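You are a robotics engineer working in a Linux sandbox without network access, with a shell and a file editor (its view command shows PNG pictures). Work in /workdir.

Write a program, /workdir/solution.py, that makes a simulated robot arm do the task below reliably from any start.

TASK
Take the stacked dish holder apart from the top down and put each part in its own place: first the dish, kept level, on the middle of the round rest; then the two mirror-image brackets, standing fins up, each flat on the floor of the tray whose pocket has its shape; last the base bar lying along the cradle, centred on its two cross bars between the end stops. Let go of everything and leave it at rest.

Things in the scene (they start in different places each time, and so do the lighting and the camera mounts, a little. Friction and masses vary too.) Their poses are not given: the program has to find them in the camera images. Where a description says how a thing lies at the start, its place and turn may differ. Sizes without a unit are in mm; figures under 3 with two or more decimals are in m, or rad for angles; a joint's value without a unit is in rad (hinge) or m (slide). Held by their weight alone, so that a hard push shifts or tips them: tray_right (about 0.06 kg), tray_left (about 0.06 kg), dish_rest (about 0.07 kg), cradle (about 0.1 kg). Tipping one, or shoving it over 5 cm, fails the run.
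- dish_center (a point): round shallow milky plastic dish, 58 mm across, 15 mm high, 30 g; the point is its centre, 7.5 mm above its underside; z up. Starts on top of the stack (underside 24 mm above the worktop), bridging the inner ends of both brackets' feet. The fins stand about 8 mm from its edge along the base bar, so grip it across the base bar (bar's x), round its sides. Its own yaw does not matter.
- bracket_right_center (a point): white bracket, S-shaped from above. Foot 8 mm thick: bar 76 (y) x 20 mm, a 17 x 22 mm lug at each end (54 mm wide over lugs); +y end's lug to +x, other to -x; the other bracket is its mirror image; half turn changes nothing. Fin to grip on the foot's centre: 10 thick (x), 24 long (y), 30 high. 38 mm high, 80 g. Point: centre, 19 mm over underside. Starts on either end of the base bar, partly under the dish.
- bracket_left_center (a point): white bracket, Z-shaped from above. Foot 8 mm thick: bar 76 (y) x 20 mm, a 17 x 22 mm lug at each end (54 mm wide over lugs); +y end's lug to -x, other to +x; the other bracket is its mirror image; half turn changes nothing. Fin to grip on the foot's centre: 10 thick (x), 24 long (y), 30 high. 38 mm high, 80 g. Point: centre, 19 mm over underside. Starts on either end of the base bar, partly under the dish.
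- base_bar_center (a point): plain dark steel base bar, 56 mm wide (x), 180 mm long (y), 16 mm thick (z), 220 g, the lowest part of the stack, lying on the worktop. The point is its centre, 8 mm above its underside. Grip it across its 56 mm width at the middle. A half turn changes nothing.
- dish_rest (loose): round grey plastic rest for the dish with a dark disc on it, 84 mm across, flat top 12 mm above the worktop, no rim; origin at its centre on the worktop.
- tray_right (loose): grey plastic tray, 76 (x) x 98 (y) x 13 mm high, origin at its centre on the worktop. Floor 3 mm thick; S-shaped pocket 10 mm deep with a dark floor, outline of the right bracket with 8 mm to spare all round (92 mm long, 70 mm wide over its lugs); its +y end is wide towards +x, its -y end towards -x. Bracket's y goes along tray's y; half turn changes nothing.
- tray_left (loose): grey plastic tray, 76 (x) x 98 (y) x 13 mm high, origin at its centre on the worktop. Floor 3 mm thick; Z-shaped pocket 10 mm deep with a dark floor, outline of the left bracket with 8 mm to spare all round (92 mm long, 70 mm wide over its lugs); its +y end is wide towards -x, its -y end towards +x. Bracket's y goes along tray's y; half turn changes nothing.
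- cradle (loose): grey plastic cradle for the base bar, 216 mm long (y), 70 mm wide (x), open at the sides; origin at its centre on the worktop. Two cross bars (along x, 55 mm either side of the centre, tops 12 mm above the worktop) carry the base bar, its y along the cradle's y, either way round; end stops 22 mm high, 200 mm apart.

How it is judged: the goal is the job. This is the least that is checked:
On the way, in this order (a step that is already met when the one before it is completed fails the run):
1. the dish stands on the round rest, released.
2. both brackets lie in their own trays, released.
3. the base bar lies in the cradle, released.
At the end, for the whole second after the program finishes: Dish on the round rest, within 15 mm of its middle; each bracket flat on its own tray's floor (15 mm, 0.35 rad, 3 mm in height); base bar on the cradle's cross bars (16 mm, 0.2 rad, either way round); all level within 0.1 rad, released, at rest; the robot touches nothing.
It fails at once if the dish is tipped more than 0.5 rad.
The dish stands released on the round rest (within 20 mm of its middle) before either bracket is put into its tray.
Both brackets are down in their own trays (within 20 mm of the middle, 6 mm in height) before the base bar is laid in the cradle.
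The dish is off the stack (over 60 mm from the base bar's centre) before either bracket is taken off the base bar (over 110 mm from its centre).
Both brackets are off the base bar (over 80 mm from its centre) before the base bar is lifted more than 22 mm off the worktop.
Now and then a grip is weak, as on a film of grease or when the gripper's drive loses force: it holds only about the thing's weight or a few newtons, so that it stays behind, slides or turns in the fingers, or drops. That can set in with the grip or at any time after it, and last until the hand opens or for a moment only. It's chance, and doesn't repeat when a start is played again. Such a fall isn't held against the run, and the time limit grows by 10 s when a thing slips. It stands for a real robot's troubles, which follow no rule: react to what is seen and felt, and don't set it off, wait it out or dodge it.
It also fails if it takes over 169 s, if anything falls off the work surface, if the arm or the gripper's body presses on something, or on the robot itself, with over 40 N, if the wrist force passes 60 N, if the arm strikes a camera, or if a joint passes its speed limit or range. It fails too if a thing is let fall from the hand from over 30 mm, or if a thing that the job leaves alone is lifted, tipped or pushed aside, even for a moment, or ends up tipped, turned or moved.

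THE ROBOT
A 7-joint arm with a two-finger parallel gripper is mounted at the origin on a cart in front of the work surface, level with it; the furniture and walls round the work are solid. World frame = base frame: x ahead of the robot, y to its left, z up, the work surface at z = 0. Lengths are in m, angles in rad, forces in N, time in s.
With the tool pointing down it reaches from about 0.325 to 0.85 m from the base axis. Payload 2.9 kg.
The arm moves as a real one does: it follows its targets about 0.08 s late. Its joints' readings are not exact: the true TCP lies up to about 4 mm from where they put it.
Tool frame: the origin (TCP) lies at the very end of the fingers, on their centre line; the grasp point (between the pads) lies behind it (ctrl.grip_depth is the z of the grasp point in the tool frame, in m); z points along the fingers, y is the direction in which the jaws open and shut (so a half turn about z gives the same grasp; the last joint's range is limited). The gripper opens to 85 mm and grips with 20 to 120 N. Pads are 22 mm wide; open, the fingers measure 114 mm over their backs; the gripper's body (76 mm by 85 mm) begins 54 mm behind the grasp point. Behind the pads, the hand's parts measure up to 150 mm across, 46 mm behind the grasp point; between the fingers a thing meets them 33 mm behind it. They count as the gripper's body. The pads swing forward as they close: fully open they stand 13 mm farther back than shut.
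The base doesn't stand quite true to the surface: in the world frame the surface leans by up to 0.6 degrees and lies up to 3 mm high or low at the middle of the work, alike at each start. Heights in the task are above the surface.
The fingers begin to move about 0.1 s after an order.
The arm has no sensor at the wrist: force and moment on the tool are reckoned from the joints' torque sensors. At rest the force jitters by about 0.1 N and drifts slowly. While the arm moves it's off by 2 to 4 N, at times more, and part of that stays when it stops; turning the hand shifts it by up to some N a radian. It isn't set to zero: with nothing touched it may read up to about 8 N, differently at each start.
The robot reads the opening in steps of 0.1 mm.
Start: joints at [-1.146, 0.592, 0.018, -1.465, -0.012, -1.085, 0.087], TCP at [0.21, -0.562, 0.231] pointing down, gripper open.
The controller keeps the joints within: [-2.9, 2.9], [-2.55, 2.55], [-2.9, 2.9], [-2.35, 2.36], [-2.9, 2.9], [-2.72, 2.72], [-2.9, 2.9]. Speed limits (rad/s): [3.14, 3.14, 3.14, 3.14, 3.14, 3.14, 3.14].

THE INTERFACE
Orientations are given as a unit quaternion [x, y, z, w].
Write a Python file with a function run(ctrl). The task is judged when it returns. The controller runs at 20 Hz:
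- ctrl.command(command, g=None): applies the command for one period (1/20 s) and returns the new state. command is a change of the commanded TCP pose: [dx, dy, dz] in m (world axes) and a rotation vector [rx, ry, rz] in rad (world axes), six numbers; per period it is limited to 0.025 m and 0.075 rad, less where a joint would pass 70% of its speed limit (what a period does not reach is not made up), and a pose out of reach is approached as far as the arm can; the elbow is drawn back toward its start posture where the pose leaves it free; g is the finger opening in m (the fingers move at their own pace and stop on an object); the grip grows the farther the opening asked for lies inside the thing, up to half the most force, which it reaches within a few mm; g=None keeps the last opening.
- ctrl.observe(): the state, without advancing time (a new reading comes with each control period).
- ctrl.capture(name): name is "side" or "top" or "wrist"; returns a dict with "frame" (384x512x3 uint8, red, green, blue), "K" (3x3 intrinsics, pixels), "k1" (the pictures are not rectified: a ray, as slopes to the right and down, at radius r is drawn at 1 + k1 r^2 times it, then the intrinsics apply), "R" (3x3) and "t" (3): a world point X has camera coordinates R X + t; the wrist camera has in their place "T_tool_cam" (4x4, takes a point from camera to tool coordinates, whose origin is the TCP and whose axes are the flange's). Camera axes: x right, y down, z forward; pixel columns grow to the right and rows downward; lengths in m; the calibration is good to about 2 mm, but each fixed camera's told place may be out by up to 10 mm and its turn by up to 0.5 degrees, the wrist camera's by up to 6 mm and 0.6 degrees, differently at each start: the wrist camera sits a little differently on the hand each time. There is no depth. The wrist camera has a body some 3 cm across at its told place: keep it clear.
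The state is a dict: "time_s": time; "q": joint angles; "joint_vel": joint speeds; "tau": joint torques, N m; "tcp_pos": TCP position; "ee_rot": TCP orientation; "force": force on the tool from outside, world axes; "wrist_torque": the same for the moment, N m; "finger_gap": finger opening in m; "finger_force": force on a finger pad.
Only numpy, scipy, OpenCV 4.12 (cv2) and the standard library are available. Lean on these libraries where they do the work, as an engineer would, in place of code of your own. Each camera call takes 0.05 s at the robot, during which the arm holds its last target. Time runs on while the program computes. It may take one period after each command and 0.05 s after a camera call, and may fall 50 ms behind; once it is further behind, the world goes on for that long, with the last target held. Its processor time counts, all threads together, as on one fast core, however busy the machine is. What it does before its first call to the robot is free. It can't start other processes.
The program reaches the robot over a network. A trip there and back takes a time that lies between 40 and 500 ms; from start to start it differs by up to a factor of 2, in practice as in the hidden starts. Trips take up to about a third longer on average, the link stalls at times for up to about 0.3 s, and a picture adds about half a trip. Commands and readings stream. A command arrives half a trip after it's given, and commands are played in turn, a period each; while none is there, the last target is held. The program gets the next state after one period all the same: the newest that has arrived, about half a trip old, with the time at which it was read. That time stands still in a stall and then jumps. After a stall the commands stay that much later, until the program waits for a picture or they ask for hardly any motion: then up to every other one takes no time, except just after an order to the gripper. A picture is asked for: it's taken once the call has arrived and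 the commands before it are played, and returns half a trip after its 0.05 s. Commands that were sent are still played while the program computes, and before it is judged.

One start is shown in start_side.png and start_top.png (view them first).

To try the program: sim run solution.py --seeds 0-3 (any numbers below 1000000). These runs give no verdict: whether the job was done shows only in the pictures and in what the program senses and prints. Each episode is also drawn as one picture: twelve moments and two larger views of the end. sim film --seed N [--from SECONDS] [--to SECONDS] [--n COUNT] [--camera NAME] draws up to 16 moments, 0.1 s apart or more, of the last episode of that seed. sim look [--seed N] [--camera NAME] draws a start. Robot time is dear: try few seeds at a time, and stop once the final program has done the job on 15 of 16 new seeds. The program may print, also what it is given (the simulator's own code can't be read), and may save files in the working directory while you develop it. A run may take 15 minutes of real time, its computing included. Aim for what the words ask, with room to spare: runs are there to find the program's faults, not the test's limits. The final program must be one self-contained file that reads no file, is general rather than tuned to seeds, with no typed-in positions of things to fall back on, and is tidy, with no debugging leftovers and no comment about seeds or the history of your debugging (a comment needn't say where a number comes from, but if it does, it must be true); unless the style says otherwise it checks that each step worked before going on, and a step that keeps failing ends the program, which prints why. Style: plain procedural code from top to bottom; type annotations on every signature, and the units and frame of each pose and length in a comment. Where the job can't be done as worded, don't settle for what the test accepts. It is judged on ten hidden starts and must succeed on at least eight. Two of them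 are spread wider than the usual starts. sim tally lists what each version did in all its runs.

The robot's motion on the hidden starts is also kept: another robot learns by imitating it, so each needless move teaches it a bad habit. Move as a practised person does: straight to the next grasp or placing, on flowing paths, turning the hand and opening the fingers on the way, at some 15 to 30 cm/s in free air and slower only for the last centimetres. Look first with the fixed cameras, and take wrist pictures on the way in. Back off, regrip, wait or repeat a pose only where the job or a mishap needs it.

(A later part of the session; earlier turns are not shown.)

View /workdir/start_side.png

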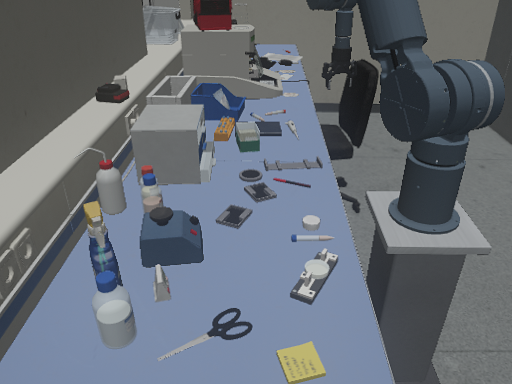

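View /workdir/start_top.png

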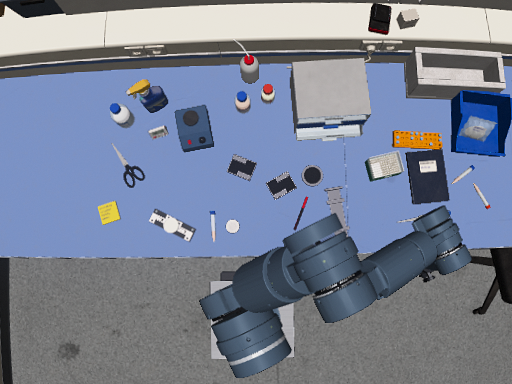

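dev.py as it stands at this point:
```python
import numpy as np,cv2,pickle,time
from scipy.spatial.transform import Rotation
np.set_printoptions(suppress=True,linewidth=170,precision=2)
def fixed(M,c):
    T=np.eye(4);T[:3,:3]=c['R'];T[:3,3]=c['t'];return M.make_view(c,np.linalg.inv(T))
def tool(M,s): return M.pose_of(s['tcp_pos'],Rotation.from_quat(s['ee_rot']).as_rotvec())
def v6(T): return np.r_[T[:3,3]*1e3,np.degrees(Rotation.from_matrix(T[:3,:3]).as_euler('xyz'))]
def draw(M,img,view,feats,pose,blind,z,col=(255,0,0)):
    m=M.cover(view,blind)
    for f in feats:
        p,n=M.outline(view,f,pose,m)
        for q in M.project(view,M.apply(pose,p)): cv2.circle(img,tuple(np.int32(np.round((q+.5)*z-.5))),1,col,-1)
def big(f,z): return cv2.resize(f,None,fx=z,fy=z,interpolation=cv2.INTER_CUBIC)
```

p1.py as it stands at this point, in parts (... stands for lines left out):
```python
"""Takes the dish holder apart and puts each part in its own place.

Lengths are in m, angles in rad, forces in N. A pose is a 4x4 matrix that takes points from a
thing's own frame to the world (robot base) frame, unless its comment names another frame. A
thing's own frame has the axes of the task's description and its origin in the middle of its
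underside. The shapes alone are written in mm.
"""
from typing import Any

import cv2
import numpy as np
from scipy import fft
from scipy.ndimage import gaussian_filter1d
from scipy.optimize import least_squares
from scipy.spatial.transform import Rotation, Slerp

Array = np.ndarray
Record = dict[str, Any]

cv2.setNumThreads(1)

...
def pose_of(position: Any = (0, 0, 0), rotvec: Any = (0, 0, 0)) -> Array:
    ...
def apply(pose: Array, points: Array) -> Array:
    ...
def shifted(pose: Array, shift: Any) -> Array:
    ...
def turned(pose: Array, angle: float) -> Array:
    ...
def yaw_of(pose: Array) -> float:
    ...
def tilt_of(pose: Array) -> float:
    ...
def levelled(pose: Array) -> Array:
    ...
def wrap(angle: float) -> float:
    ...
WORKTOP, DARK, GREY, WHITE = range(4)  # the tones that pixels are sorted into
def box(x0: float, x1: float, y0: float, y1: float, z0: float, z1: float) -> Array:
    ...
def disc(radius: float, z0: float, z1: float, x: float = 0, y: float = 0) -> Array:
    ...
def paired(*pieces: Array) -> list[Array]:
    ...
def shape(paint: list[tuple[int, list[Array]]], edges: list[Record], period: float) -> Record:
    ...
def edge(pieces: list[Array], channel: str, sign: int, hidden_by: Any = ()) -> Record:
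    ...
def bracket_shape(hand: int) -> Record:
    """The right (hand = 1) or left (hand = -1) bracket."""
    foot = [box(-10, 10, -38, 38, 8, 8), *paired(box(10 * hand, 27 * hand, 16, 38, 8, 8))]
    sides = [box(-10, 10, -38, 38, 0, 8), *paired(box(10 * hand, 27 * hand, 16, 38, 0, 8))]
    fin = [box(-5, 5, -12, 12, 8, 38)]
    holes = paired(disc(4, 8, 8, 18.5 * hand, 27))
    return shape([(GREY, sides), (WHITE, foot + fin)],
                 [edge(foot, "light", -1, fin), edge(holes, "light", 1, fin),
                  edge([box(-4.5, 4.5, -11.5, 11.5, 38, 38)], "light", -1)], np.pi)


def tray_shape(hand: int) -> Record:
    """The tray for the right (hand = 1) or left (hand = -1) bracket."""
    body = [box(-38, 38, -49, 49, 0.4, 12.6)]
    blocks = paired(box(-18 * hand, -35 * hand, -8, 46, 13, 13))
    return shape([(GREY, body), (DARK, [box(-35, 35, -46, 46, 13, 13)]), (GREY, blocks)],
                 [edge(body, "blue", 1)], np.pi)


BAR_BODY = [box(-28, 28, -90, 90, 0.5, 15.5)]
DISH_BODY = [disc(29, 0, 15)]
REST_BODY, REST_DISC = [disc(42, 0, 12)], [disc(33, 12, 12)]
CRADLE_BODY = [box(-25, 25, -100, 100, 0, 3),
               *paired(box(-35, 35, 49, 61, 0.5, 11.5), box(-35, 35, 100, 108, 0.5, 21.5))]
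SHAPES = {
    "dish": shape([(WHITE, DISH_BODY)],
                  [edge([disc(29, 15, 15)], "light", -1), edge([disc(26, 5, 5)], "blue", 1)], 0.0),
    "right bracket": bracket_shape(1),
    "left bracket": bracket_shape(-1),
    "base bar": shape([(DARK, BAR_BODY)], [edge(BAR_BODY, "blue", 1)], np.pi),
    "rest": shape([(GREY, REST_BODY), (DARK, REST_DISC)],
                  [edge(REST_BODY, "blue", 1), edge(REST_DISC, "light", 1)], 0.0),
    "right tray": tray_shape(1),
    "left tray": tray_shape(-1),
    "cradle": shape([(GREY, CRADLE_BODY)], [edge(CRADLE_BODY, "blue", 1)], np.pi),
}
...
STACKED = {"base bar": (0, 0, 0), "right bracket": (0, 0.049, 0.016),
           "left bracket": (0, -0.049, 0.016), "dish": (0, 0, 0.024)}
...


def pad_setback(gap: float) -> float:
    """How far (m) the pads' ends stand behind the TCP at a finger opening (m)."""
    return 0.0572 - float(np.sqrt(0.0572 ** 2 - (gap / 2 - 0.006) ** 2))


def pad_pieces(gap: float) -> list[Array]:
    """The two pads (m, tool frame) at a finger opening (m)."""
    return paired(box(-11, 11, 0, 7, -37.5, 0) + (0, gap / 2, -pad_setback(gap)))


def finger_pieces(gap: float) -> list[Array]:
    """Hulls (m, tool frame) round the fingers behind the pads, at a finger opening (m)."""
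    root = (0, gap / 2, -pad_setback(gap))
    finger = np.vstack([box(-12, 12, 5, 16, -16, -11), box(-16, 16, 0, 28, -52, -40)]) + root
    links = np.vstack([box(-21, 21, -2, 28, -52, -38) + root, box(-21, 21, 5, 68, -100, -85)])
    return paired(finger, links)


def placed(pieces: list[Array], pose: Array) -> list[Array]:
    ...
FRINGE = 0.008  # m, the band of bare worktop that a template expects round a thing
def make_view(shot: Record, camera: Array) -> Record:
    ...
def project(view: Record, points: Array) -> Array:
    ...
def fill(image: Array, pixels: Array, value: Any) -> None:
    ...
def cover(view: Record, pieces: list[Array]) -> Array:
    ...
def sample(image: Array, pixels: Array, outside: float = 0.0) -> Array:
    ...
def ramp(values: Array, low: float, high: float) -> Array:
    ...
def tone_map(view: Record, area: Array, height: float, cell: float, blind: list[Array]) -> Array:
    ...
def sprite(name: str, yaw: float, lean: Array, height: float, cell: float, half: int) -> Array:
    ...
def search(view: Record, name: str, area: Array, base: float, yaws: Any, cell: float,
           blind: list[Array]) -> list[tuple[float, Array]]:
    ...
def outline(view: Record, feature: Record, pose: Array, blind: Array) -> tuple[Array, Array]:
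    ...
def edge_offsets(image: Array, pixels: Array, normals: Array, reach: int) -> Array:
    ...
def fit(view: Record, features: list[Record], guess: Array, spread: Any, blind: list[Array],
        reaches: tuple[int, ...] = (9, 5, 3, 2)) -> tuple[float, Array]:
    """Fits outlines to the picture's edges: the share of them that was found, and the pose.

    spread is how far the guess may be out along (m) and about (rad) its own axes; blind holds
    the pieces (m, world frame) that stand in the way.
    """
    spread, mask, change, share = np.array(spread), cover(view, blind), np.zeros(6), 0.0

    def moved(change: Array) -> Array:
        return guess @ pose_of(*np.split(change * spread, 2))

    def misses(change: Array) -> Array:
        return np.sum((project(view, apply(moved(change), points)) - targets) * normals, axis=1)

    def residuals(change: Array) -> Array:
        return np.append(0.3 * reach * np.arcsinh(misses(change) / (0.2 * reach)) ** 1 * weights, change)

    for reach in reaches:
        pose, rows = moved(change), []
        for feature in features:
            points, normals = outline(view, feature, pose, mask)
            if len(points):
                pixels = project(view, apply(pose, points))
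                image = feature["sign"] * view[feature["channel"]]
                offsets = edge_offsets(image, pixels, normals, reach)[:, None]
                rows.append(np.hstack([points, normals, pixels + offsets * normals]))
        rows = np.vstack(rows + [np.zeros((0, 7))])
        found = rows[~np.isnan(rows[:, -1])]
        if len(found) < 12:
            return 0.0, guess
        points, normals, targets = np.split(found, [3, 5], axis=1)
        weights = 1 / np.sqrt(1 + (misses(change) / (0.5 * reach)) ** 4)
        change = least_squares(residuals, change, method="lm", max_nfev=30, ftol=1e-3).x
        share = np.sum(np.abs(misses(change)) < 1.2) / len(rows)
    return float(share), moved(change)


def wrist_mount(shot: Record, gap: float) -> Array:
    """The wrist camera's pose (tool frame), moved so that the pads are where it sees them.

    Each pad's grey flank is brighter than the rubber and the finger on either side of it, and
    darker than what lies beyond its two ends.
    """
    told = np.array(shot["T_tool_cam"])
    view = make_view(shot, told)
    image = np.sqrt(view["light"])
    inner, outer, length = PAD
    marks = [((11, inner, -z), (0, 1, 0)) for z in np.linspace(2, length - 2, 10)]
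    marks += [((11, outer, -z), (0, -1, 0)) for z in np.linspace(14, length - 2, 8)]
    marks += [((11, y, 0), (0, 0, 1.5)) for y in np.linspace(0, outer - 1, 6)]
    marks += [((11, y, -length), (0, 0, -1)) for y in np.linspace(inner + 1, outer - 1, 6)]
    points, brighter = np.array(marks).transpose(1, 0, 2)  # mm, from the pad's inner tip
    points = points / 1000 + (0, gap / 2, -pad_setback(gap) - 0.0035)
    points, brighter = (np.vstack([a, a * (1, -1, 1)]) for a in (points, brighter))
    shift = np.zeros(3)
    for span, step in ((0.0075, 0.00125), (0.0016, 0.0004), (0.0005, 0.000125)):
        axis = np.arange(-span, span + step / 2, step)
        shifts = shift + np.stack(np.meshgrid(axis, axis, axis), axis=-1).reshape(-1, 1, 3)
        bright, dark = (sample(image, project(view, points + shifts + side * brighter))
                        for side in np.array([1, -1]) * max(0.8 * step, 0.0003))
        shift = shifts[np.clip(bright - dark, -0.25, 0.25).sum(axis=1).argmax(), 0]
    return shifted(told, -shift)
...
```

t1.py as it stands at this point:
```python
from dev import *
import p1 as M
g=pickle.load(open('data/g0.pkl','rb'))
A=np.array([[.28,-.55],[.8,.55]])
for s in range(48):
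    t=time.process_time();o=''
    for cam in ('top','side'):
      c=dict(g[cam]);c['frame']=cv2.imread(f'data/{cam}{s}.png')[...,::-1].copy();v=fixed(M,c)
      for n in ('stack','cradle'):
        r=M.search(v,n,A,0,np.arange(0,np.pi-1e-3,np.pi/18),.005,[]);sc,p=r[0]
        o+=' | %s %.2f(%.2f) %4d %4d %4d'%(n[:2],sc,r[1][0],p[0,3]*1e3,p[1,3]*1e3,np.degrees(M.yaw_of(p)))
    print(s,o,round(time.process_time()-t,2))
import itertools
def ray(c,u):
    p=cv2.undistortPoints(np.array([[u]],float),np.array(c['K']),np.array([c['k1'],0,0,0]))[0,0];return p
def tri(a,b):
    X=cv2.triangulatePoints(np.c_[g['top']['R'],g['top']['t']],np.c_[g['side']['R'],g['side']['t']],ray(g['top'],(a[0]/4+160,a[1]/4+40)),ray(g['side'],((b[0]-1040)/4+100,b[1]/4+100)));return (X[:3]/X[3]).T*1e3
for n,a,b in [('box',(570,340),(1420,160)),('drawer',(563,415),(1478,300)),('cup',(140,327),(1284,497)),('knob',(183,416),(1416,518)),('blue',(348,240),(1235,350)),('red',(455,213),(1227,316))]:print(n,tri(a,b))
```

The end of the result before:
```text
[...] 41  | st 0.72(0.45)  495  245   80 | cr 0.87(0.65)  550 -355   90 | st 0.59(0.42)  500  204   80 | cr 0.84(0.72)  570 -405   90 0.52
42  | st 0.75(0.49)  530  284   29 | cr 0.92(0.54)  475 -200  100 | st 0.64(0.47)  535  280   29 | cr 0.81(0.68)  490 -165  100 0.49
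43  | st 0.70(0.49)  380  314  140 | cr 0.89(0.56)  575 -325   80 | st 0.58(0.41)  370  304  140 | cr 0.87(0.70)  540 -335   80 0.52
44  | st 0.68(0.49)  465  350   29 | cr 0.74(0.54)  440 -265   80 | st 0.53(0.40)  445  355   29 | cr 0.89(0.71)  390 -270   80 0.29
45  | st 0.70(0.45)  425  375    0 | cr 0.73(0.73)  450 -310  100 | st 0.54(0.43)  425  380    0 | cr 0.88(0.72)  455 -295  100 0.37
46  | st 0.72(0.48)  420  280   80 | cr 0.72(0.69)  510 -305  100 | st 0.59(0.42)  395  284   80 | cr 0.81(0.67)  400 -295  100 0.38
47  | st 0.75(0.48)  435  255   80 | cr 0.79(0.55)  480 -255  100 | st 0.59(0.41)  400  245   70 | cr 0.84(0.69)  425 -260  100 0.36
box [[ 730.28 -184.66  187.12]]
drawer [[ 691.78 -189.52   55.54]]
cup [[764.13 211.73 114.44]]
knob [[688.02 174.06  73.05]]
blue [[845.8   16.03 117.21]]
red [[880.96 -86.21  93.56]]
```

```bash
cd /workdir; python3 - <<'E'
s=open('p1.py').read()
s=s[:s.index('def wrist_mount')]
s=s.replace("from typing import Any","import itertools\nfrom typing import Any").replace("Rotation, Slerp","Rotation")
s=s.replace('''    foot = [box(-10, 10, -38, 38, 8, 8), *paired(box(10 * hand, 27 * hand, 16, 38, 8, 8))]
''','''    foot = [box(-9.6, 9.6, -37.6, 37.6, 8, 8), *paired(box(9 * hand, 26.6 * hand, 16.4, 37.6, 8, 8))]
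''')
s=s.replace("BAR_BODY = [box(-28, 28, -90, 90, 0.5, 15.5)]\nDISH_BODY = [disc(29, 0, 15)]","BAR_BODY = [box(-27.8, 27.8, -89.7, 89.7, 0.6, 15.4)]\nDISH_FACE = [disc(27.8, 3, 3), disc(30, 15, 15)]  # the floor, and the rim of the translucent wall")
s=s.replace('''shape([(WHITE, DISH_BODY)],
                  [edge([disc(29, 15, 15)], "light", -1), edge([disc(26, 5, 5)], "blue", 1)], 0.0),''','''shape([(WHITE, [disc(30, 0, 15)])], [edge(DISH_FACE, "light", -1)], 0.0),''')
s=s.replace('''np.vstack([box(-12, 12, 5, 16, -16, -11), box(-16, 16, 0, 28, -52, -40)]) + root
    links = np.vstack([box(-21, 21, -2, 28, -52, -38) + root, box(-21, 21, 5, 68, -100, -85)])
    return paired(finger, links)''','''np.vstack([box(-9, 9, 5, 15, -16, -11), box(-13, 13, 0, 22, -52, -40)]) + root
    links = np.vstack([box(-15, 15, 0, 26, -54, -42) + root, box(-18, 18, 5, 68, -100, -88)])
    return paired(box(-11, 11, 0, 7, -38, -2) + root, finger, links)''')
a=s.index('def pad_pieces');b=s.index('def finger_pieces');s=s[:a]+s[b:]
s=s.replace("round the fingers behind the pads, at","round the pads, the fingers and their links at")
s=s.replace("np.append(0.3 * reach * np.arcsinh(misses(change) / (0.2 * reach)) ** 1 * weights, change)","np.append(weights * np.arcsinh(misses(change) / (0.2 * reach)), change)")
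s=s.replace("weights = 1 / np.sqrt(1 + (misses(change) / (0.5 * reach)) ** 4)","weights = 3 * reach / np.sqrt(len(found) * (1 + (misses(change) / (0.6 * reach)) ** 4))")
s=s.replace("(9, 5, 3, 2)","(12, 7, 4, 2)")
open('head.py','w').write(s)
E
cat > tail.py <<'E'
def wrist_mount(shot: Record, gap: float) -> Array:
    """The wrist camera's pose (tool frame), moved so that the pads are where it sees them.

    Each pad's grey flank is brighter than the rubber and the finger on either side of it, and
    darker than what lies beyond its two ends. gap is the finger opening (m).
    """
    told = np.array(shot["T_tool_cam"])
    view = make_view(shot, told)
    image = np.sqrt(view["light"])
    inner, outer, tip, heel = 1.5, 6.65, -3.5, -37.2  # mm, from the pad's face and its end
    marks = [((11, inner, z), (0, 1, 0)) for z in np.linspace(tip - 2, heel + 2, 10)]
    marks += [((11, outer, z), (0, -1, 0)) for z in np.linspace(tip - 14, heel + 2, 8)]
    marks += [((11, y, tip), (0, 0, 1.5)) for y in np.linspace(0, outer - 1, 6)]
    marks += [((11, y, heel), (0, 0, -1)) for y in np.linspace(inner + 1, outer - 1, 6)]
    points, brighter = np.array(marks).transpose(1, 0, 2)
    points = points / 1000 + (0, gap / 2, -pad_setback(gap))  # m, tool frame
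    points, brighter = (np.vstack([a, a * (1, -1, 1)]) for a in (points, brighter))
    shift = np.zeros(3)
    for span, step in ((0.0075, 0.00125), (0.0016, 0.0004), (0.0005, 0.000125)):
        axis = np.arange(-span, span + step / 2, step)
        shifts = shift + np.stack(np.meshgrid(axis, axis, axis), axis=-1).reshape(-1, 1, 3)
        bright, dark = (sample(image, project(view, points + shifts + side * brighter))
                        for side in np.array([1, -1]) * max(0.8 * step, 0.0003))
        shift = shifts[np.clip(bright - dark, -0.25, 0.25).sum(axis=1).argmax(), 0]
    return shifted(told, -shift)


# ---------------------------------------------------------------------------------------------
# The first look, with the fixed cameras
# ---------------------------------------------------------------------------------------------

WORK_AREA = np.array([[0.28, -0.58], [0.84, 0.58]])  # m, world frame: the worktop within reach
MAP_AREA = WORK_AREA + [[-0.02, -0.12], [0.14, 0.12]]  # m, world frame
MAP_CELL = 0.005  # m


def fixed_view(ctrl: Any, name: str) -> Record:
    """A picture from a fixed camera."""
    shot = ctrl.capture(name)
    from_world = np.eye(4)
    from_world[:3, :3], from_world[:3, 3] = shot["R"], shot["t"]
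    return make_view(shot, np.linalg.inv(from_world))


def around(pose: Array, radius: float) -> Array:
    """The square area that reaches a radius (m) round a pose's origin."""
    return pose[:2, 3] + [[-radius], [radius]]


def all_yaws(name: str) -> Array:
    """Yaws (rad) that cover the ways in which a thing can lie, up to a half turn."""
    return np.arange(18 if SHAPES[name]["period"] else 1) * np.pi / 18


def find_in_both(top: Record, side: Record, name: str) -> Array:
    """Pose of a long thing that the arm may partly hide: the match that both cameras back."""
    best = (0.0, np.eye(4))
    for view in (top, side):
        for _, guess in search(view, name, WORK_AREA, 0.0, all_yaws(name), MAP_CELL, [])[:2]:
            yaws = yaw_of(guess) + np.array([-0.09, 0.0, 0.09])
            matches = [search(v, name, around(guess, 0.025), 0.0, yaws, 0.004, [])[0] for v in (top, side)]
            total = matches[0][0] + matches[1][0]
            if total > best[0]:
                best = (total, max(matches, key=lambda match: match[0])[1])
    if best[0] < 0.7:
        raise RuntimeError(f"the fixed cameras don't show the {name}")
    return best[1]


def find_small_places(top: Record) -> dict[str, Array]:
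    """Poses of the rest and the trays: the best matches that don't share a spot."""
    names = ("rest", "right tray", "left tray")
    matches = [search(top, name, WORK_AREA, 0.0, all_yaws(name), 0.004, []) for name in names]
    choices = [choice for choice in itertools.product(*matches)
               if all(np.linalg.norm(a[:2, 3] - b[:2, 3]) > 0.06
                      for (_, a), (_, b) in itertools.combinations(choice, 2))]
    best = max(choices, key=lambda choice: sum(score for score, _ in choice))
    for name, (score, _) in zip(names, best):
        if score < 0.55:
            raise RuntimeError(f"the top camera doesn't show the {name}")
    return {name: pose for name, (_, pose) in zip(names, best)}


def room_map(top: Record, poses: dict[str, Array]) -> Array:
    """Distance (m) from each cell of MAP_AREA to the nearest bulky thing that isn't the job's."""
    own = [piece for name, pose in poses.items() for piece in placed(SHAPES[name]["solid"], pose)]
    taken = np.uint8(tone_map(top, MAP_AREA, 0.02, MAP_CELL, own)[..., DARK:].sum(axis=2) > 0.5)
    bulky = cv2.morphologyEx(taken, cv2.MORPH_OPEN, cv2.getStructuringElement(cv2.MORPH_ELLIPSE, (9, 9)))
    labels = cv2.connectedComponents(bulky)[1]
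    bulky[np.isin(labels, labels[:, 0])] = 0  # what reaches in from the robot's side is the arm
    return cv2.distanceTransform(1 - bulky, cv2.DIST_L2, 5) * MAP_CELL


def survey(ctrl: Any) -> Record:
    """The scene: the things' rough poses, which parts lie on the base bar, the free room."""
    top, side = fixed_view(ctrl, "top"), fixed_view(ctrl, "side")
    poses = find_small_places(top)
    poses["cradle"] = find_in_both(top, side, "cradle")
    stack = find_in_both(top, side, "stack")
    poses.update({name: stack @ pose_of(at) for name, at in STACKED.items()})
    return {"poses": poses, "on_bar": set(STACKED) - {"base bar"}, "stack_seen": False,
            "room": room_map(top, poses)}


# ---------------------------------------------------------------------------------------------
# Motion. The hand frame is the tool frame turned over about its x, so that its z points up. A
# spot is the hand frame's [x, y, z (m), roll, pitch, yaw (rad)] in the world frame.
# ---------------------------------------------------------------------------------------------

TOOL = pose_of(rotvec=(np.pi, 0, 0))  # the tool's pose in the hand frame
PERIOD = 0.05  # s
TRAVEL_SPEED, CLIMB_SPEED, LANDING_SPEED = 0.27, 0.16, 0.025  # m/s
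TURN_SPEED = 1.15  # rad/s
LANDING = 0.007  # m, the slow end of a descent
SAFE_HEIGHT = 0.055  # m, world z: below it the fingertips and the load move only up or down
CARRY_HEIGHT = 0.075  # m, world z of the load's underside in transit
LOOK_HEIGHT = 0.095  # m, world z of the TCP for the picture before a grip
TOUCH_FORCE = 9.0  # N
MOST_TWIST = 2.55  # rad, of the hand from the direction away from the base
LEAST_RADIUS = 0.35  # m, from the base axis


def spot_of(hand: Array) -> Array:
    """The spot of a hand pose, with its yaw unwound as the last joint's range asks."""
    roll, pitch, yaw = Rotation.from_matrix(hand[:3, :3]).as_euler("xyz")
    bearing = np.arctan2(hand[1, 3], hand[0, 3])
    return np.array([*hand[:3, 3], roll, pitch, bearing + wrap(yaw - bearing)])


def hand_of(spot: Array) -> Array:
    """The hand pose of a spot."""
    return pose_of(spot[:3], Rotation.from_euler("xyz", spot[3:]).as_rotvec())


def read_hand(state: Record) -> Array:
    """The hand pose that the joints report."""
    return pose_of(state["tcp_pos"], Rotation.from_quat(state["ee_rot"]).as_rotvec()) @ TOOL


def connect(ctrl: Any) -> Record:
    """The arm's record, with the wrist camera calibrated on the open fingers.

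    aim is the spot wanted, trim (m, world frame) is added to it against the joints' friction,
    sent lists the spots commanded and lag is how many periods the readings trail them by.
    """
    shot = ctrl.capture("wrist")
    state = ctrl.observe()
    spot = spot_of(read_hand(state))
    return {"ctrl": ctrl, "state": state, "aim": spot, "trim": np.zeros(3), "sent": [spot] * 30,
            "lag": 6, "mount": wrist_mount(shot, state["finger_gap"])}


def tick(arm: Record, aim: Array, gap: float | None = None) -> None:
    """Commands a spot, and a finger opening (m) if one is given, for one period."""
    spot, last = aim + np.append(arm["trim"], np.zeros(3)), arm["sent"][-1]
    turn = Rotation.from_euler("xyz", spot[3:]) * Rotation.from_euler("xyz", last[3:]).inv()
    state = arm["ctrl"].command(np.append(spot[:3] - last[:3], turn.as_rotvec()), gap)
    arm.update(fresh=state["time_s"] > arm["state"]["time_s"], state=state, aim=aim,
               sent=arm["sent"][1:] + [spot])
    trail = np.array(arm["sent"])[::-1, :3]
    lag = int(np.linalg.norm(trail - state["tcp_pos"], axis=1)[:-2].argmin())
    if arm["fresh"] and np.linalg.norm(trail[lag] - trail[lag + 1]) > 0.1 * PERIOD:
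        arm["lag"] += int(np.sign(lag - arm["lag"]))


def hold(arm: Record, periods: int, gap: float | None = None) -> None:
    """Stays at the present spot, with a new finger opening (m) if one is given."""
    for _ in range(periods):
        tick(arm, arm["aim"], gap)


def tracking_error(arm: Record) -> Array:
    """How far (m, world frame) the TCP is from where the command it answers to put it."""
    return arm["state"]["tcp_pos"] - arm["sent"][-1 - arm["lag"]][:3]


def update_trim(arm: Record) -> None:
    """Moves the trim against the tracking error, along the axes on which the hand is slow."""
    window = np.array(arm["sent"])[max(-3 - arm["lag"], -30):, :3][:5]
    slow = np.ptp(window, axis=0) < 4 * PERIOD * 1.4 * LANDING_SPEED
    if arm["fresh"]:
        arm["trim"] = np.clip(arm["trim"] - 0.15 * slow * (tracking_error(arm) + arm["trim"]), -0.006, 0.006)


def ease(duration: float, ramp_time: float) -> Array:
    """Progress (0..1) by period of a move that takes a duration (s) at full speed, plus ramps."""
    speeds = np.convolve(np.ones(int(duration / PERIOD) + 1), np.hanning(round(ramp_time / PERIOD) + 2)[1:-1])
    return np.cumsum(speeds) / speeds.sum()


def padded(progress: Array, delay: int, count: int) -> Array:
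    """A progress curve started some periods late and held at its end for count periods in all."""
    return np.concatenate([np.zeros(delay), progress, np.ones(count)])[:count]


def crowding(room: Array, spots: Array, overhang: float) -> Array:
    """How far (m) the hand, its camera and a load reach into bulky things at each of the spots.

    overhang (m) is how far the load sticks out along the hand's x.
    """
    along = np.array([0.0, 0.083, overhang, -overhang])  # m, hand frame x
    radii = np.array([0.07, 0.035, 0.04, 0.04])  # m
    heading = np.stack([np.cos(spots[:, 5]), np.sin(spots[:, 5])], axis=1)
    points = spots[:, None, :2] + along[:, None] * heading[:, None]
    return np.maximum(radii - sample(room, (points - MAP_AREA[0]) / MAP_CELL, 1.0), 0).sum(axis=1)


def best_bow(room: Array, start: Array, goal: Array, overhang: float) -> Array:
    """Sideways bulge (m, as a spot) that keeps a path off bulky things and the robot's base."""
    share = np.linspace(0, 1, 25)[:, None]
    run = goal[:2] - start[:2]
    best = (np.inf, np.zeros(6))
    for bulge in np.linspace(-0.3, 0.3, 25):
        bow = bulge * np.array([-run[1], run[0], 0, 0, 0, 0])
        spots = start + share * (goal - start) + 4 * share * (1 - share) * bow
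        cramped = np.maximum(LEAST_RADIUS - np.linalg.norm(spots[:, :2], axis=1), 0)
        cost = np.sum(crowding(room, spots, overhang) + 4 * cramped) + 0.3 * bulge ** 2
        if cost < best[0]:
            best = (cost, bow)
    return best[1]


def crossing(start: Array, goal: Array, bow: Array) -> Array:
    """Progress curve for the sideways and turning part of a move between two spots."""
    distance = np.linalg.norm(goal[:2] - start[:2]) + np.linalg.norm(bow)
    duration = max(distance / TRAVEL_SPEED, np.linalg.norm(goal[3:] - start[3:]) / TURN_SPEED)
    return ease(duration, min(0.35 + duration, 0.7))


def grip_lost(arm: Record, load: Record | None) -> bool:
    """Whether the fingers have closed further than the load's width allows."""
    return load is not None and arm["state"]["finger_gap"] < load["gap"] - 0.6 * load["squeeze"]


def brake(arm: Record, velocity: Array) -> None:
    """Comes smoothly to rest from a velocity (a spot's change per period)."""
    for share in np.linspace(1, 0, 8)[1:]:
        tick(arm, arm["aim"] + share * velocity)


def travel(arm: Record, scene: Record, goal: Array, gap: float | None = None,
           load: Record | None = None) -> bool:
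    """Rises clear and sweeps over to a hand pose; False if the load is lost on the way.

    The fingers go to the opening gap (m) as soon as they are clear.
    """
    start, goal = arm["aim"], spot_of(goal)
    hang, overhang = (load["hang"], load["overhang"]) if load else (0.0, 0.0)
    bow = best_bow(scene["room"], start, goal, overhang)
    across, rise = crossing(start, goal, bow), goal[2] - start[2]
    upward = ease(max(abs(rise) / CLIMB_SPEED, 0 if rise > 0 else (len(across) - 10) * PERIOD), 0.5)
    delay = int(np.sum(start[2] + rise * upward < min(SAFE_HEIGHT + hang, goal[2] - 0.005)))
    count = max(len(upward), delay + len(across))
    share = padded(across, delay, count)[:, None]
    spots = start + share * (goal - start) + 4 * share * (1 - share) * bow
    spots[:, 2] = start[2] + rise * padded(upward, 0, count)
    for index, spot in enumerate(spots):
        velocity = spot - arm["aim"]
        arm["trim"] = arm["trim"] * (0.8 if index >= delay else 1)
        tick(arm, spot, gap if index >= delay else None)
        if grip_lost(arm, load):
            load["lost_at"] = read_hand(arm["state"])
            brake(arm, velocity)
            return False
    return True


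def descend(arm: Record, goal: Array, load: Record | None = None) -> bool:
    """Lines up over a hand pose and goes down to it, slowly at the end; False if it fell short.

    It stops when it feels a touch or loses the load.
    """
    start, goal = arm["aim"], spot_of(goal)
    goal[5] = start[5] + wrap(goal[5] - start[5])
    across, drop = crossing(start, goal, np.zeros(6)), start[2] - goal[2]
    fast, slow = ease((drop - LANDING) / CLIMB_SPEED, 0.45), ease(LANDING / LANDING_SPEED, 0.25)
    count = len(fast) + len(slow) - 4
    fall = (drop - LANDING) * padded(fast, 0, count) + LANDING * padded(slow, len(fast) - 4, count)
    clear = int(np.sum(start[2] - fall > SAFE_HEIGHT + (load["hang"] if load else 0.0)))
    delay = max(len(across) - 2 - clear, 0)
    count += delay
    spots = start + padded(across, 0, count)[:, None] * (goal - start)
    spots[:, 2] = start[2] - np.append(np.zeros(delay), fall)
    forces = [arm["state"]["force"][2]]
    for index in range(count + 16):
        update_trim(arm)
        tick(arm, spots[min(index, count - 1)])
        state = arm["state"]
        if grip_lost(arm, load):
            load["lost_at"] = read_hand(state)
            return False
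        forces.append(state["force"][2])
        if forces[-1] - np.median(forces) > TOUCH_FORCE:
            arm["trim"] = np.append(arm["trim"][:2], 0.0)
            tick(arm, np.concatenate([arm["aim"][:2], state["tcp_pos"][2:], arm["aim"][3:]]))
            return bool(state["tcp_pos"][2] - goal[2] < 0.004)
        if index >= count - 1 and np.abs(tracking_error(arm) + arm["trim"]).max() < 0.0015:
            break
    return True


def wrist_view(arm: Record) -> Record:
    """A wrist picture from a standstill, with the hand's pose and the fingers' hulls (world)."""
    hold(arm, 3)
    shot = arm["ctrl"].capture("wrist")
    arm["state"] = arm["ctrl"].observe()
    hand = read_hand(arm["state"])
    view = make_view(shot, hand @ TOOL @ arm["mount"])
    view.update(hand=hand, fingers=placed(finger_pieces(arm["state"]["finger_gap"]), hand @ TOOL))
    return view


# ---------------------------------------------------------------------------------------------
# The job
# ---------------------------------------------------------------------------------------------

# For each part, in order (m): where it goes, the height of its seat there, the width gripped,
# the opening to approach with, the fingertips' height over its underside, half its length, and
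# how far from the middle of its place it may end up.
JOBS = {
    "dish": dict(place="rest", seat=0.012, width=0.058, opening=0.078, tips=0.0035,
                 overhang=0.029, leeway=0.010),
    "right bracket": dict(place="right tray", seat=0.003, width=0.010, opening=0.032, tips=0.014,
                          overhang=0.038, leeway=0.012),
    "left bracket": dict(place="left tray", seat=0.003, width=0.010, opening=0.032, tips=0.014,
                         overhang=0.038, leeway=0.012),
    "base bar": dict(place="cradle", seat=0.012, width=0.056, opening=0.072, tips=0.004,
                     overhang=0.090, leeway=0.011),
}
SQUEEZE = 0.003  # m, how far inside a part the fingers are ordered
FIRM_FORCE = 12.0  # N on a pad
GOOD_FIT = 0.6  # share of an outline that has to be found
TRIES = 5
# Spreads of a guess along (m) and about (rad) the thing's own x, y and z.
STANDING = (0.006, 0.006, 0.005, 0.015, 0.015, 0.1)
ON_BAR = (0.004, 0.004, 0.0005, 0.005, 0.005, 0.08)
FALLEN = (0.008, 0.008, 0.010, 0.15, 0.15, 0.15)
IN_HAND = (0.001, 0.005, 0.004, 0.1, 0.01, 0.015)


def solid_of(scene: Record, names: Any) -> list[Array]:
    """The pieces (m, world frame) of some things, where they were last seen."""
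    return [piece for name in names for piece in placed(SHAPES[name]["solid"], scene["poses"][name])]


def sight(view: Record, name: str, guess: Array, blind: list[Array]) -> Array | None:
    """Pose of a thing that stands on the worktop near a rough guess; None if it isn't seen."""
    yaws = yaw_of(guess) + (np.linspace(-0.15, 0.15, 5) if SHAPES[name]["period"] else np.zeros(1))
    _, guess = search(view, name, around(guess, 0.032), 0.0, yaws, 0.003, blind)[0]
    share, pose = fit(view, SHAPES[name]["edges"], guess, STANDING, blind)
    print("   sight", name, round(share, 2), dbg(pose))
    return pose if share > GOOD_FIT else None


def sight_part(view: Record, scene: Record, name: str) -> bool:
    """Refines a part's pose in the scene from a wrist picture; False if it isn't where it was."""
    poses, fingers = scene["poses"], view["fingers"]
    if not scene["stack_seen"]:
        yaws = yaw_of(poses["base bar"]) + np.add.outer([0, np.pi], np.linspace(-0.15, 0.15, 5)).ravel()
        _, stack = search(view, "stack", around(poses["base bar"], 0.04), 0.0, yaws, 0.003, fingers)[0]
        poses.update({part: stack @ pose_of(at) for part, at in STACKED.items()})
    if name in scene["on_bar"]:
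        blind = fingers + solid_of(scene, scene["on_bar"])
        share, bar = fit(view, SHAPES["base bar"]["edges"], poses["base bar"], STANDING, blind)
        print("   bar", round(share, 2), dbg(bar))
        if share > GOOD_FIT:
            correction = bar @ np.linalg.inv(poses["base bar"])
            poses.update({part: correction @ poses[part] for part in scene["on_bar"] | {"base bar"}})
            scene["stack_seen"] = True
        elif not scene["stack_seen"]:
            raise RuntimeError("the wrist camera doesn't show the stack where the fixed cameras did")
    spread = ON_BAR if name in scene["on_bar"] else STANDING if tilt_of(poses[name]) < 0.04 else FALLEN
    share, pose = fit(view, SHAPES[name]["edges"], poses[name], spread, fingers)
    print("   part", name, round(share, 2), dbg(pose))
    if share > GOOD_FIT:
        poses[name] = pose
    return share > GOOD_FIT


def grip_pose(name: str, part: Array) -> Array:
    """One of the two hand poses that grip a part, with the jaws closing along its x."""
    job = JOBS[name]
    part = levelled(part) if tilt_of(part) < 0.04 else part
    return part @ pose_of((0, 0, job["tips"] - pad_setback(job["width"])), (0, 0, np.pi / 2))


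def seat_pose(scene: Record, name: str) -> Array:
    """The pose that a part has when it lies in the middle of its place."""
    return levelled(scene["poses"][JOBS[name]["place"]]) @ pose_of((0, 0, JOBS[name]["seat"]))


def nearest_turn(name: str, pose: Array, yaw: float) -> Array:
    """Of the poses in which a thing looks the same, the one whose yaw is nearest to a yaw (rad)."""
    turn = wrap(yaw - yaw_of(pose))
    return turned(pose, np.pi * round(turn / np.pi) if SHAPES[name]["period"] else turn)


def plan_hands(arm: Record, scene: Record, name: str, held: bool) -> list[Array]:
    """Hand poses for the grips and placings still to come, from this part on.

    Each can be made either way round; this takes the series with the least turning that keeps
    the last joint in range and the camera off bulky things.
    """
    stations = []
    for part in list(JOBS)[list(JOBS).index(name):]:
        grip = grip_pose(part, scene["poses"][part])
        seat = grip_pose(part, seat_pose(scene, part))
        if not SHAPES[part]["period"]:
            seat = turned(seat, (arm["aim"][5] if held else yaw_of(grip)) - yaw_of(seat))
        turns = 2 if SHAPES[part]["period"] else 16
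        stations += [[grip, turned(grip, np.pi)], [turned(seat, 2 * np.pi * k / turns) for k in range(turns)]]
    series = [(0.0, arm["aim"][5], [])]  # cost, last yaw (rad), hand poses
    for hands in stations[held:]:
        spots = np.array([spot_of(hand) for hand in hands])
        twist = np.abs(spots[:, 5] - np.arctan2(spots[:, 1], spots[:, 0]))
        penalties = 100 * (twist > MOST_TWIST) + 150 * crowding(scene["room"], spots, 0.0)
        series = [min(((cost + (spot[5] - yaw) ** 2 / np.pi + abs(spot[5] - yaw) + penalty, spot[5], before + [hand])
                       for cost, yaw, before in series), key=lambda entry: entry[0])
                  for hand, spot, penalty in zip(hands, spots, penalties)]
    return min(series, key=lambda entry: entry[0])[2]


def at_height(hand: Array, height: float) -> Array:
    """The upright hand pose over a hand pose, at a height (m, world z)."""
    return shifted(levelled(hand), (0, 0, height - hand[2, 3]))


def close_fingers(arm: Record, width: float) -> bool:
    """Closes on a part of a width (m); False if the fingers don't hold it firmly."""
    firm = 0
    for _ in range(arm["lag"] + 20):
        hold(arm, 1, width - SQUEEZE)
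        state = arm["state"]
        firm = firm + 1 if state["finger_force"] > FIRM_FORCE and abs(state["finger_gap"] - width) < 0.004 else 0
        if firm == 2:
            return True
    return False


def pick(arm: Record, scene: Record, name: str) -> Record | None:
    """Goes to a part and grips it: the load's record, or None if that didn't work."""
    job = JOBS[name]
    hand = plan_hands(arm, scene, name, False)[0]
    travel(arm, scene, at_height(hand, LOOK_HEIGHT), job["opening"])
    if not sight_part(wrist_view(arm), scene, name):
        print(f"The {name} isn't where it was last seen.")
        return None
    part = scene["poses"][name]
    hand = min((turned(grip_pose(name, part), turn) for turn in (0, np.pi)),
               key=lambda pose: abs(wrap(yaw_of(pose) - arm["aim"][5])))
    if not descend(arm, hand):
        print(f"The fingers met something on the way down to the {name}.")
        return None
    if not close_fingers(arm, job["width"]):
        print(f"The grip on the {name} isn't firm.")
        hold(arm, 6, job["opening"])
        return None
    hand = read_hand(arm["state"])
    offset = apply(np.linalg.inv(hand), part[:3, 3]) * (1, 0, 1)  # m, hand frame; the jaws centre it
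    print("   grip", dbg(hand), np.round(offset * 1e3, 1), arm["state"]["finger_gap"], arm["state"]["finger_force"], arm["lag"])
    gap = arm["state"]["finger_gap"]
    return {"in_hand": pose_of(offset, (0, 0, -np.pi / 2)), "hang": -offset[2], "gap": gap,
            "squeeze": gap - job["width"] + SQUEEZE, "overhang": job["overhang"], "lost_at": None}


def sight_load(view: Record, name: str, load: Record) -> Array | None:
    """Pose of the held part, which may have slid or turned in the fingers; None if not seen."""
    best = (0.0, None)
    for slide, pitch in itertools.product((0, -0.007), (0, 0.25, -0.25)):
        guess = view["hand"] @ pose_of((0, 0, slide), (0, pitch, 0)) @ load["in_hand"]
        match = fit(view, SHAPES[name]["edges"], guess, IN_HAND, view["fingers"])
        print("   load", round(match[0], 2), dbg(np.linalg.inv(view["hand"]) @ match[1]))
        best = max(best, match, key=lambda entry: entry[0])
        if best[0] > GOOD_FIT:
            return best[1]
    return None


def is_seated(scene: Record, name: str) -> bool:
    """Whether a part, as last seen, lies level in its place."""
    part = scene["poses"][name]
    off = np.linalg.inv(nearest_turn(name, seat_pose(scene, name), yaw_of(part))) @ part
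    print("   seated?", dbg(off))
    return bool(np.linalg.norm(off[:2, 3]) < JOBS[name]["leeway"] and abs(off[2, 3]) < 0.005
                and tilt_of(off) < 0.07 and abs(yaw_of(off)) < 0.15)


def put_down(arm: Record, scene: Record, name: str, load: Record) -> bool:
    """Carries the held part to its place and lets go; False if it isn't seen to lie there."""
    job, poses = JOBS[name], scene["poses"]
    place = job["place"]
    hover = at_height(plan_hands(arm, scene, name, True)[0], CARRY_HEIGHT + load["hang"])
    if name == "base bar":  # it would hide the cradle from straight above
        side = np.sign(hover[:2, 1] @ (arm["aim"][:2] - hover[:2, 3])) or 1.0
        hover = hover @ pose_of((0, 0.085 * side, 0))
    scene["on_bar"].discard(name)
    for _ in range(3):
        if not travel(arm, scene, hover, load=load):
            return False
        view = wrist_view(arm)
        if grip_lost(arm, load):
            load["lost_at"] = view["hand"]
            return False
        part = sight_load(view, name, load)
        if part is not None:
            load["in_hand"] = np.linalg.inv(view["hand"]) @ part
        part = view["hand"] @ load["in_hand"]
        seen = sight(view, place, poses[place], view["fingers"] + placed(SHAPES[name]["solid"], part))
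        if seen is None:
            hover = shifted(hover, (0, 0, 0.04))
            continue
        poses[place] = seen
        seat = nearest_turn(name, seat_pose(scene, name), yaw_of(part))
        if descend(arm, seat @ np.linalg.inv(load["in_hand"]), load):
            break
        if load["lost_at"] is not None:
            return False
        print(f"The {name} touched down too early.")
    else:
        raise RuntimeError(f"the {name} can't be set down on the {place}")
    print("   down", dbg(read_hand(arm["state"])), dbg(seat @ np.linalg.inv(load["in_hand"])), np.round(arm["trim"] * 1e3, 1))
    hold(arm, 3, job["opening"])
    view = wrist_view(arm)
    share, poses[name] = fit(view, SHAPES[name]["edges"], seat, STANDING, view["fingers"])
    print("   after", round(share, 2), arm["state"]["finger_gap"])
    return share > GOOD_FIT and is_seated(scene, name)


def find_again(arm: Record, scene: Record, name: str) -> None:
    raise RuntimeError("lost")


def move_part(arm: Record, scene: Record, name: str) -> None:
    """Takes one part to its place, finding and gripping it again after a mishap."""
    for _ in range(TRIES):
        load = pick(arm, scene, name)
        if load is not None and put_down(arm, scene, name, load):
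            print(f"The {name} is in place at {arm['state']['time_s']:.1f} s.")
            return
        print("MISHAP", name, load and load["lost_at"] is not None)
        if load is not None and load["lost_at"] is None:
            return
        find_again(arm, scene, name)
    raise RuntimeError(f"the {name} isn't in its place after {TRIES} tries")


def dbg(T: Array) -> Array:
    return np.round(np.r_[T[:3, 3] * 1e3, np.degrees(Rotation.from_matrix(T[:3, :3]).as_euler("xyz"))], 1).tolist()


def run(ctrl: Any) -> None:
    """Does the job, or prints why it had to stop."""
    try:
        scene = survey(ctrl)
        arm = connect(ctrl)
        for name in JOBS:
            move_part(arm, scene, name)
        travel(arm, scene, at_height(hand_of(arm["aim"]), LOOK_HEIGHT))
        hold(arm, 4)
    except RuntimeError as error:
        print(f"Stopped: {error}.")
E
cat > wrap.txt <<'E'


_run = run
def run(ctrl):
    import pickle, glob, traceback
    L = []
    class W:
        def command(s, c, g=None):
            r = ctrl.command(c, g); L.append(('c', np.array(c), g, r)); return r
        def observe(s):
            r = ctrl.observe(); L.append(('o', r)); return r
        def capture(s, n):
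            r = ctrl.capture(n); L.append(('p', n, r)); return r
    try: _run(W())
    except Exception: print(traceback.format_exc())
    key = int(abs([l for l in L if l[0]=='p'][0][2]['t'][0])*1e7) % 100000
    n = 'data/r%03d_%d.pkl' % (len(glob.glob('data/r*.pkl')), key); print(n)
    pickle.dump(L, open(n, 'wb'))
E
cat head.py tail.py > solution.py; cat solution.py wrap.txt > devrun.py
cat > t7.py <<'E'
from dev import *
import solution as M
for k in (0,1):
    g=pickle.load(open(f'data/g{k}.pkl','rb'))
    class C:
        def capture(s,n): return g[n]
        def observe(s): return g['s']
    t=time.process_time();sc=M.survey(C());arm=M.connect(C());print(time.process_time()-t)
    for n,p in sc['poses'].items():print(n,v6(p))
    t=time.process_time();print([M.spot_of(h)[5].round(2) for h in M.plan_hands(arm,sc,'dish',False)],time.process_time()-t)
    cv2.imwrite(f'm{k}.png',big(np.uint8(np.clip(sc['room']*2000,0,255)).T[::-1,::-1],3))
cv2.imwrite('m.png',np.hstack([cv2.imread('m0.png'),cv2.imread('m1.png')]))
E
python3 t7.py
```

View /workdir/m.png

```text
1.166726704
rest [692.  24.   0.   0.   0.   0.]
right tray [508. -88.   0.   0.   0.  10.]
left tray [ 680. -108.    0.    0.    0.   10.]
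cradle [ 459. -366.    0.    0.    0.  100.]
base bar [497. 265.   0.   0.   0.  30.]
right bracket [472.5  307.44  16.     0.     0.    30.  ]
left bracket [521.5  222.56  16.     0.     0.    30.  ]
dish [497. 265.  24.   0.   0.  30.]
[np.float64(-1.05), np.float64(-1.05), np.float64(-1.05), np.float64(-1.4), np.float64(-1.05), np.float64(-1.4), np.float64(-1.05), np.float64(0.17)] 0.013084200000000212
1.051273347
rest [524. 120.   0.   0.   0.   0.]
right tray [500. -88.   0.   0.   0.  30.]
left tray [688. -24.   0.   0.   0. 160.]
cradle [370.   429.     0.     0.     0.    84.84]
base bar [ 444.   -301.      0.      0.      0.     14.84]
right bracket [ 431.45 -253.64   16.      0.      0.     14.84]
left bracket [ 456.55 -348.36   16.      0.      0.     14.84]
dish [ 444.   -301.     24.      0.      0.     14.84]
[np.float64(-1.31), np.float64(-1.31), np.float64(-1.31), np.float64(-1.05), np.float64(-1.31), np.float64(-1.92), np.float64(-1.31), np.float64(-0.09)] 0.009945828000000212
```

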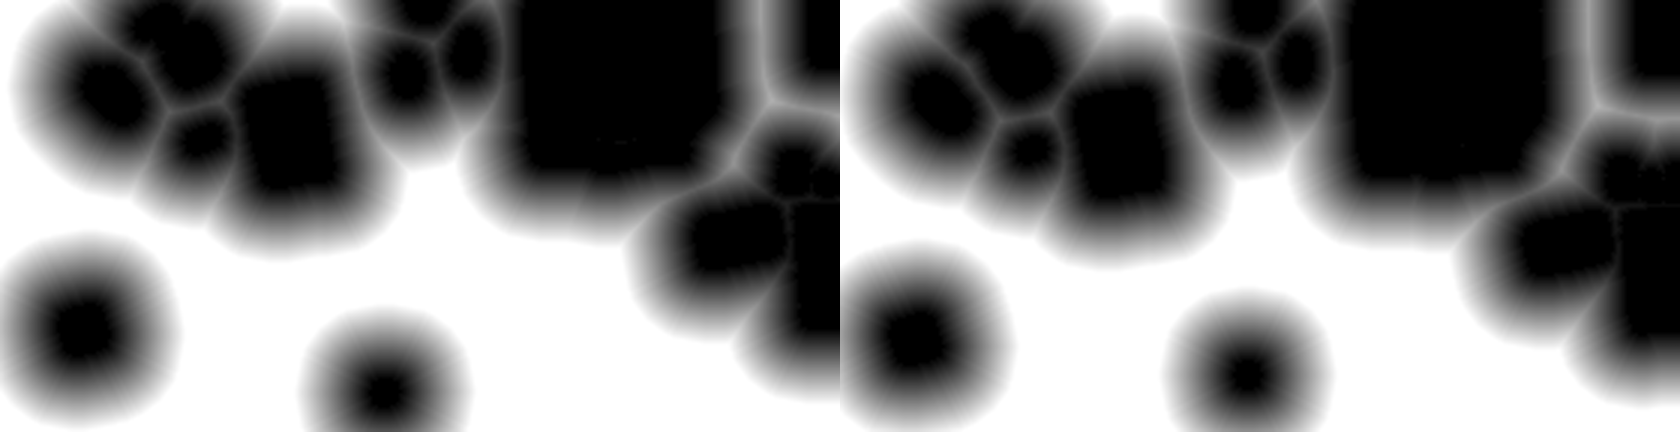

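```bash
cd /workdir; python3 - <<'E'
s=open('solution.py').read()
a=s.index('def room_map');b=s.index('def survey')
s=s[:a]+'''def room_map(top: Record, side: Record, poses: dict[str, Array]) -> Array:
    """Distance (m) from each cell of MAP_AREA to the nearest tall, bulky thing."""
    own = [piece for name, pose in poses.items() for piece in placed(SHAPES[name]["solid"], pose)]
    taken = np.uint8(tone_map(top, MAP_AREA, 0.02, MAP_CELL, own)[..., DARK:].sum(axis=2) > 0.5)
    bulky = cv2.morphologyEx(taken, cv2.MORPH_OPEN, cv2.getStructuringElement(cv2.MORPH_ELLIPSE, (9, 9)))
    see_through = tone_map(side, MAP_AREA, 0.06, MAP_CELL, [])[..., WORKTOP]
    count, labels = cv2.connectedComponents(bulky)
    for label in range(1, count):
        blob = labels == label
        if blob[:, 0].any() or see_through[blob].mean() > 0.5:  # the arm, or something low
            bulky[blob] = 0
    return cv2.distanceTransform(1 - bulky, cv2.DIST_L2, 5) * MAP_CELL


'''+s[b:]
s=s.replace("room_map(top, poses)}","room_map(top, side, poses)}").replace("150 * crowding","400 * crowding")
open('solution.py','w').write(s)
E
python3 t7.py | grep float; cat solution.py wrap.txt > devrun.py; sim run devrun.py --seeds 0-1
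```

```text
[np.float64(-1.05), np.float64(0.52), np.float64(2.09), np.float64(1.75), np.float64(2.09), np.float64(1.75), np.float64(2.09), np.float64(0.17)] 0.008293046999999998
[np.float64(-1.31), np.float64(-1.31), np.float64(-1.31), np.float64(-1.05), np.float64(-1.31), np.float64(-1.92), np.float64(-1.31), np.float64(-0.09)] 0.016816389999999792
seed 0: stopped at 42.13 s: the force at the wrist passed 60 N (42.13 s, 0.75 s of it while the program computed)
  peaks (forces smoothed over 0.04 s; joint_speed as a share of its limit): {'wrist_N': 60.13, 'joint_speed': 0.4}
  printed:
       bar 1.0 [488.3, 267.0, -2.7, 0.1, -0.0, 29.8]
       part dish 0.74 [488.9, 266.2, 21.3, 0.2, 0.0, 31.0]
       grip [490.5, 265.3, 21.1, -0.0, -0.0, -59.0] [-1.6 -0.   0.3] 0.0573 63.73605273663998 4
       load 0.69 [-0.2, 0.3, 1.0, -0.1, 0.2, -90.2]
       sight rest 1.0 [680.7, 26.7, -4.7, -0.5, 1.1, -2.4]
       down [677.8, 26.5, 9.7, -0.2, 0.2, 30.8] [681.0, 26.5, 6.4, -0.2, -0.1, 30.8] [2.9 0.4 0. ]
       after 0.79 0.078
       seated? [0.4, 0.9, 3.3, -0.3, 0.6, -0.0]
    The dish is in place at 11.9 s.
       bar 1.0 [487.4, 264.4, -2.6, -0.2, 0.4, 29.8]
       part right bracket 0.9 [463.1, 309.3, 13.6, -0.3, 0.3, 31.4]
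       grip [464.5, 310.5, 27.6, -0.2, -0.0, 121.4] [ -0.3   0.  -14. ] 0.008849999999999998 59.59345757961273 4
       load 0.85 [0.2, 0.7, -12.0, -2.2, 0.3, -89.6]
       sight right tray 1.0 [502.0, -86.1, -1.7, -0.1, 0.5, 6.6]
       down [502.1, -86.2, 16.8, -0.4, -2.2, 96.2] [502.7, -86.8, 13.2, -0.3, -2.2, 96.2] [1.9 0.6 0. ]
       after 0.69 0.03195
       seated? [-0.5, 2.5, 4.4, 0.2, 1.3, -0.5]
    The right bracket is in place at 21.6 s.
       bar 0.99 [486.6, 265.3, -2.6, 0.2, 0.4, 29.8]
       part left bracket 0.92 [510.8, 222.4, 13.3, 0.1, 0.3, 30.6]
       grip [509.9, 221.3, 27.1, -0.0, -0.0, 120.6] [  0.5  -0.  -13.8] 0.008849999999999998 59.18024003505707 4
       load 0.85 [0.7, 0.4, -11.3, -2.1, -0.2, -89.9]
       sight left tray 1.0 [671.2, -105.8, -2.5, -0.0, 0.3, 10.6]
       down [674.0, -106.6, 15.0, 0.0, -2.1, 100.5] [671.8, -106.8, 11.7, 0.2, -2.1, 100.5] [ 2.  -0.4  0. ]
       after 0.57 0.03195
    MISHAP left bracket False
       part base bar 0.99 [486.4, 264.8, -3.1, -0.1, 0.8, 29.8]
       grip [489.8, 266.9, -2.6, -0.4, -0.0, 119.7] [-0.2  0.  -0.5] 0.05445 66.39041662216187 4
       load 0.91 [0.1, 0.3, -0.6, 0.0, 0.0, -89.9]
       sight cradle 0.89 [455.3, -362.9, -5.8, 0.6, -0.8, 97.9]
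    The base bar touched down too early.
seed 1: ran (44.71 s, 0.38 s of it while the program computed)
  peaks (forces smoothed over 0.04 s; joint_speed as a share of its limit): {'wrist_N': 31.95, 'joint_speed': 0.28}
  printed:
       bar 1.0 [450.6, -312.1, -0.5, 0.2, 0.0, 16.9]
       part dish 0.9 [450.5, -310.3, 23.5, 0.3, 0.0, 16.9]
       grip [454.5, -313.7, 23.7, 0.1, -0.3, -72.9] [-4.4 -0.  -0.2] 0.056249999999999994 63.28798164130603 5
       load 0.69 [-5.6, -0.0, -2.1, 3.2, -0.1, -90.1]
       sight rest 1.0 [530.4, 109.0, -4.8, 0.7, 0.4, 1.9]
       down [531.9, 104.3, 13.1, 0.1, 3.2, -73.0] [532.1, 103.6, 9.1, 0.1, 3.2, -73.0] [ 0.6 -0.1 -0.1]
       after 0.61 0.078
       seated? [0.5, -0.9, -0.9, 3.1, -0.1, -0.0]
    The dish is in place at 10.3 s.
       bar 1.0 [450.8, -312.3, -1.0, 0.2, 0.0, 17.0]
       part right bracket 0.88 [435.9, -264.8, 15.2, 0.3, -0.0, 16.5]
       grip [433.7, -263.8, 28.6, -0.2, 0.2, -73.5] [  1.6   0.  -13.5] 0.008849999999999998 58.8692969083786 5
       load 0.8 [1.9, 0.1, -12.4, -1.7, 0.2, -89.5]
       sight right tray 1.0 [504.8, -100.9, -3.3, 0.3, 0.3, 26.5]
       down [502.0, -99.5, 15.0, -0.1, -1.8, -64.0] [503.8, -98.9, 12.0, -0.1, -1.7, -64.0] [-0.8  0.1  0. ]
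       after 0.87 0.03195
       seated? [3.0, -0.4, 2.3, -0.1, -0.3, 0.3]
    The right bracket is in place at 19.3 s.
       bar 0.99 [450.7, -312.1, -0.6, 0.5, -0.1, 16.9]
       part left bracket 0.95 [466.5, -360.8, 15.1, 0.6, 0.1, 15.6]
       grip [466.9, -361.1, 29.6, -0.0, -0.1, -74.5] [ -0.4  -0.  -14.6] 0.008849999999999998 59.78527307510376 5
       load 0.91 [0.4, -0.1, -11.2, -3.4, -0.4, -89.9]
       sight left tray 1.0 [694.2, -33.6, -4.5, -0.0, -0.2, 160.7]
    The left bracket touched down too early.
       load 0.82 [0.1, -0.3, -12.8, -2.5, -0.6, -89.8]
       sight left tray 1.0 [700.5, -33.4, -3.6, -0.1, 0.0, 160.7]
       down [701.6, -32.9, 16.7, 0.6, -2.5, -109.6] [700.8, -32.8, 12.2, 0.6, -2.5, -109.5] [ 0.8  1.4 -0.8]
       after 0.89 0.03195
       seated? [-1.1, -2.5, 0.2, -0.4, -0.2, 0.7]
    The left bracket is in place at 30.9 s.
       part base bar 1.0 [450.0, -312.1, -0.6, 0.4, 0.1, 16.9]
       grip [451.9, -313.4, 0.0, 0.0, -0.2, -73.1] [-1.8 -0.  -0.6] 0.05445 64.13708925247192 5
       load 0.61 [0.3, 0.0, -0.5, -0.2, 0.0, -90.0]
       sight cradle 0.81 [373.1, 413.8, -4.0, 1.3, 0.1, 87.0]
       down [373.0, 413.1, 11.9, -0.3, -0.2, -2.9] [372.7, 413.8, 8.5, 0.0, -0.2, -3.1] [2.8 0.8 0.1]
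       after 0.66 0.072
       seated? [-0.5, 1.5, -0.0, -0.7, -0.1, -0.0]
    The base bar is in place at 42.0 s.
    data/r000_63732.pkl
seed 0 drawn, picture: /workdir/pics/film_5_0.png
seed 1 drawn, picture: /workdir/pics/film_5_1.png
2 run
```

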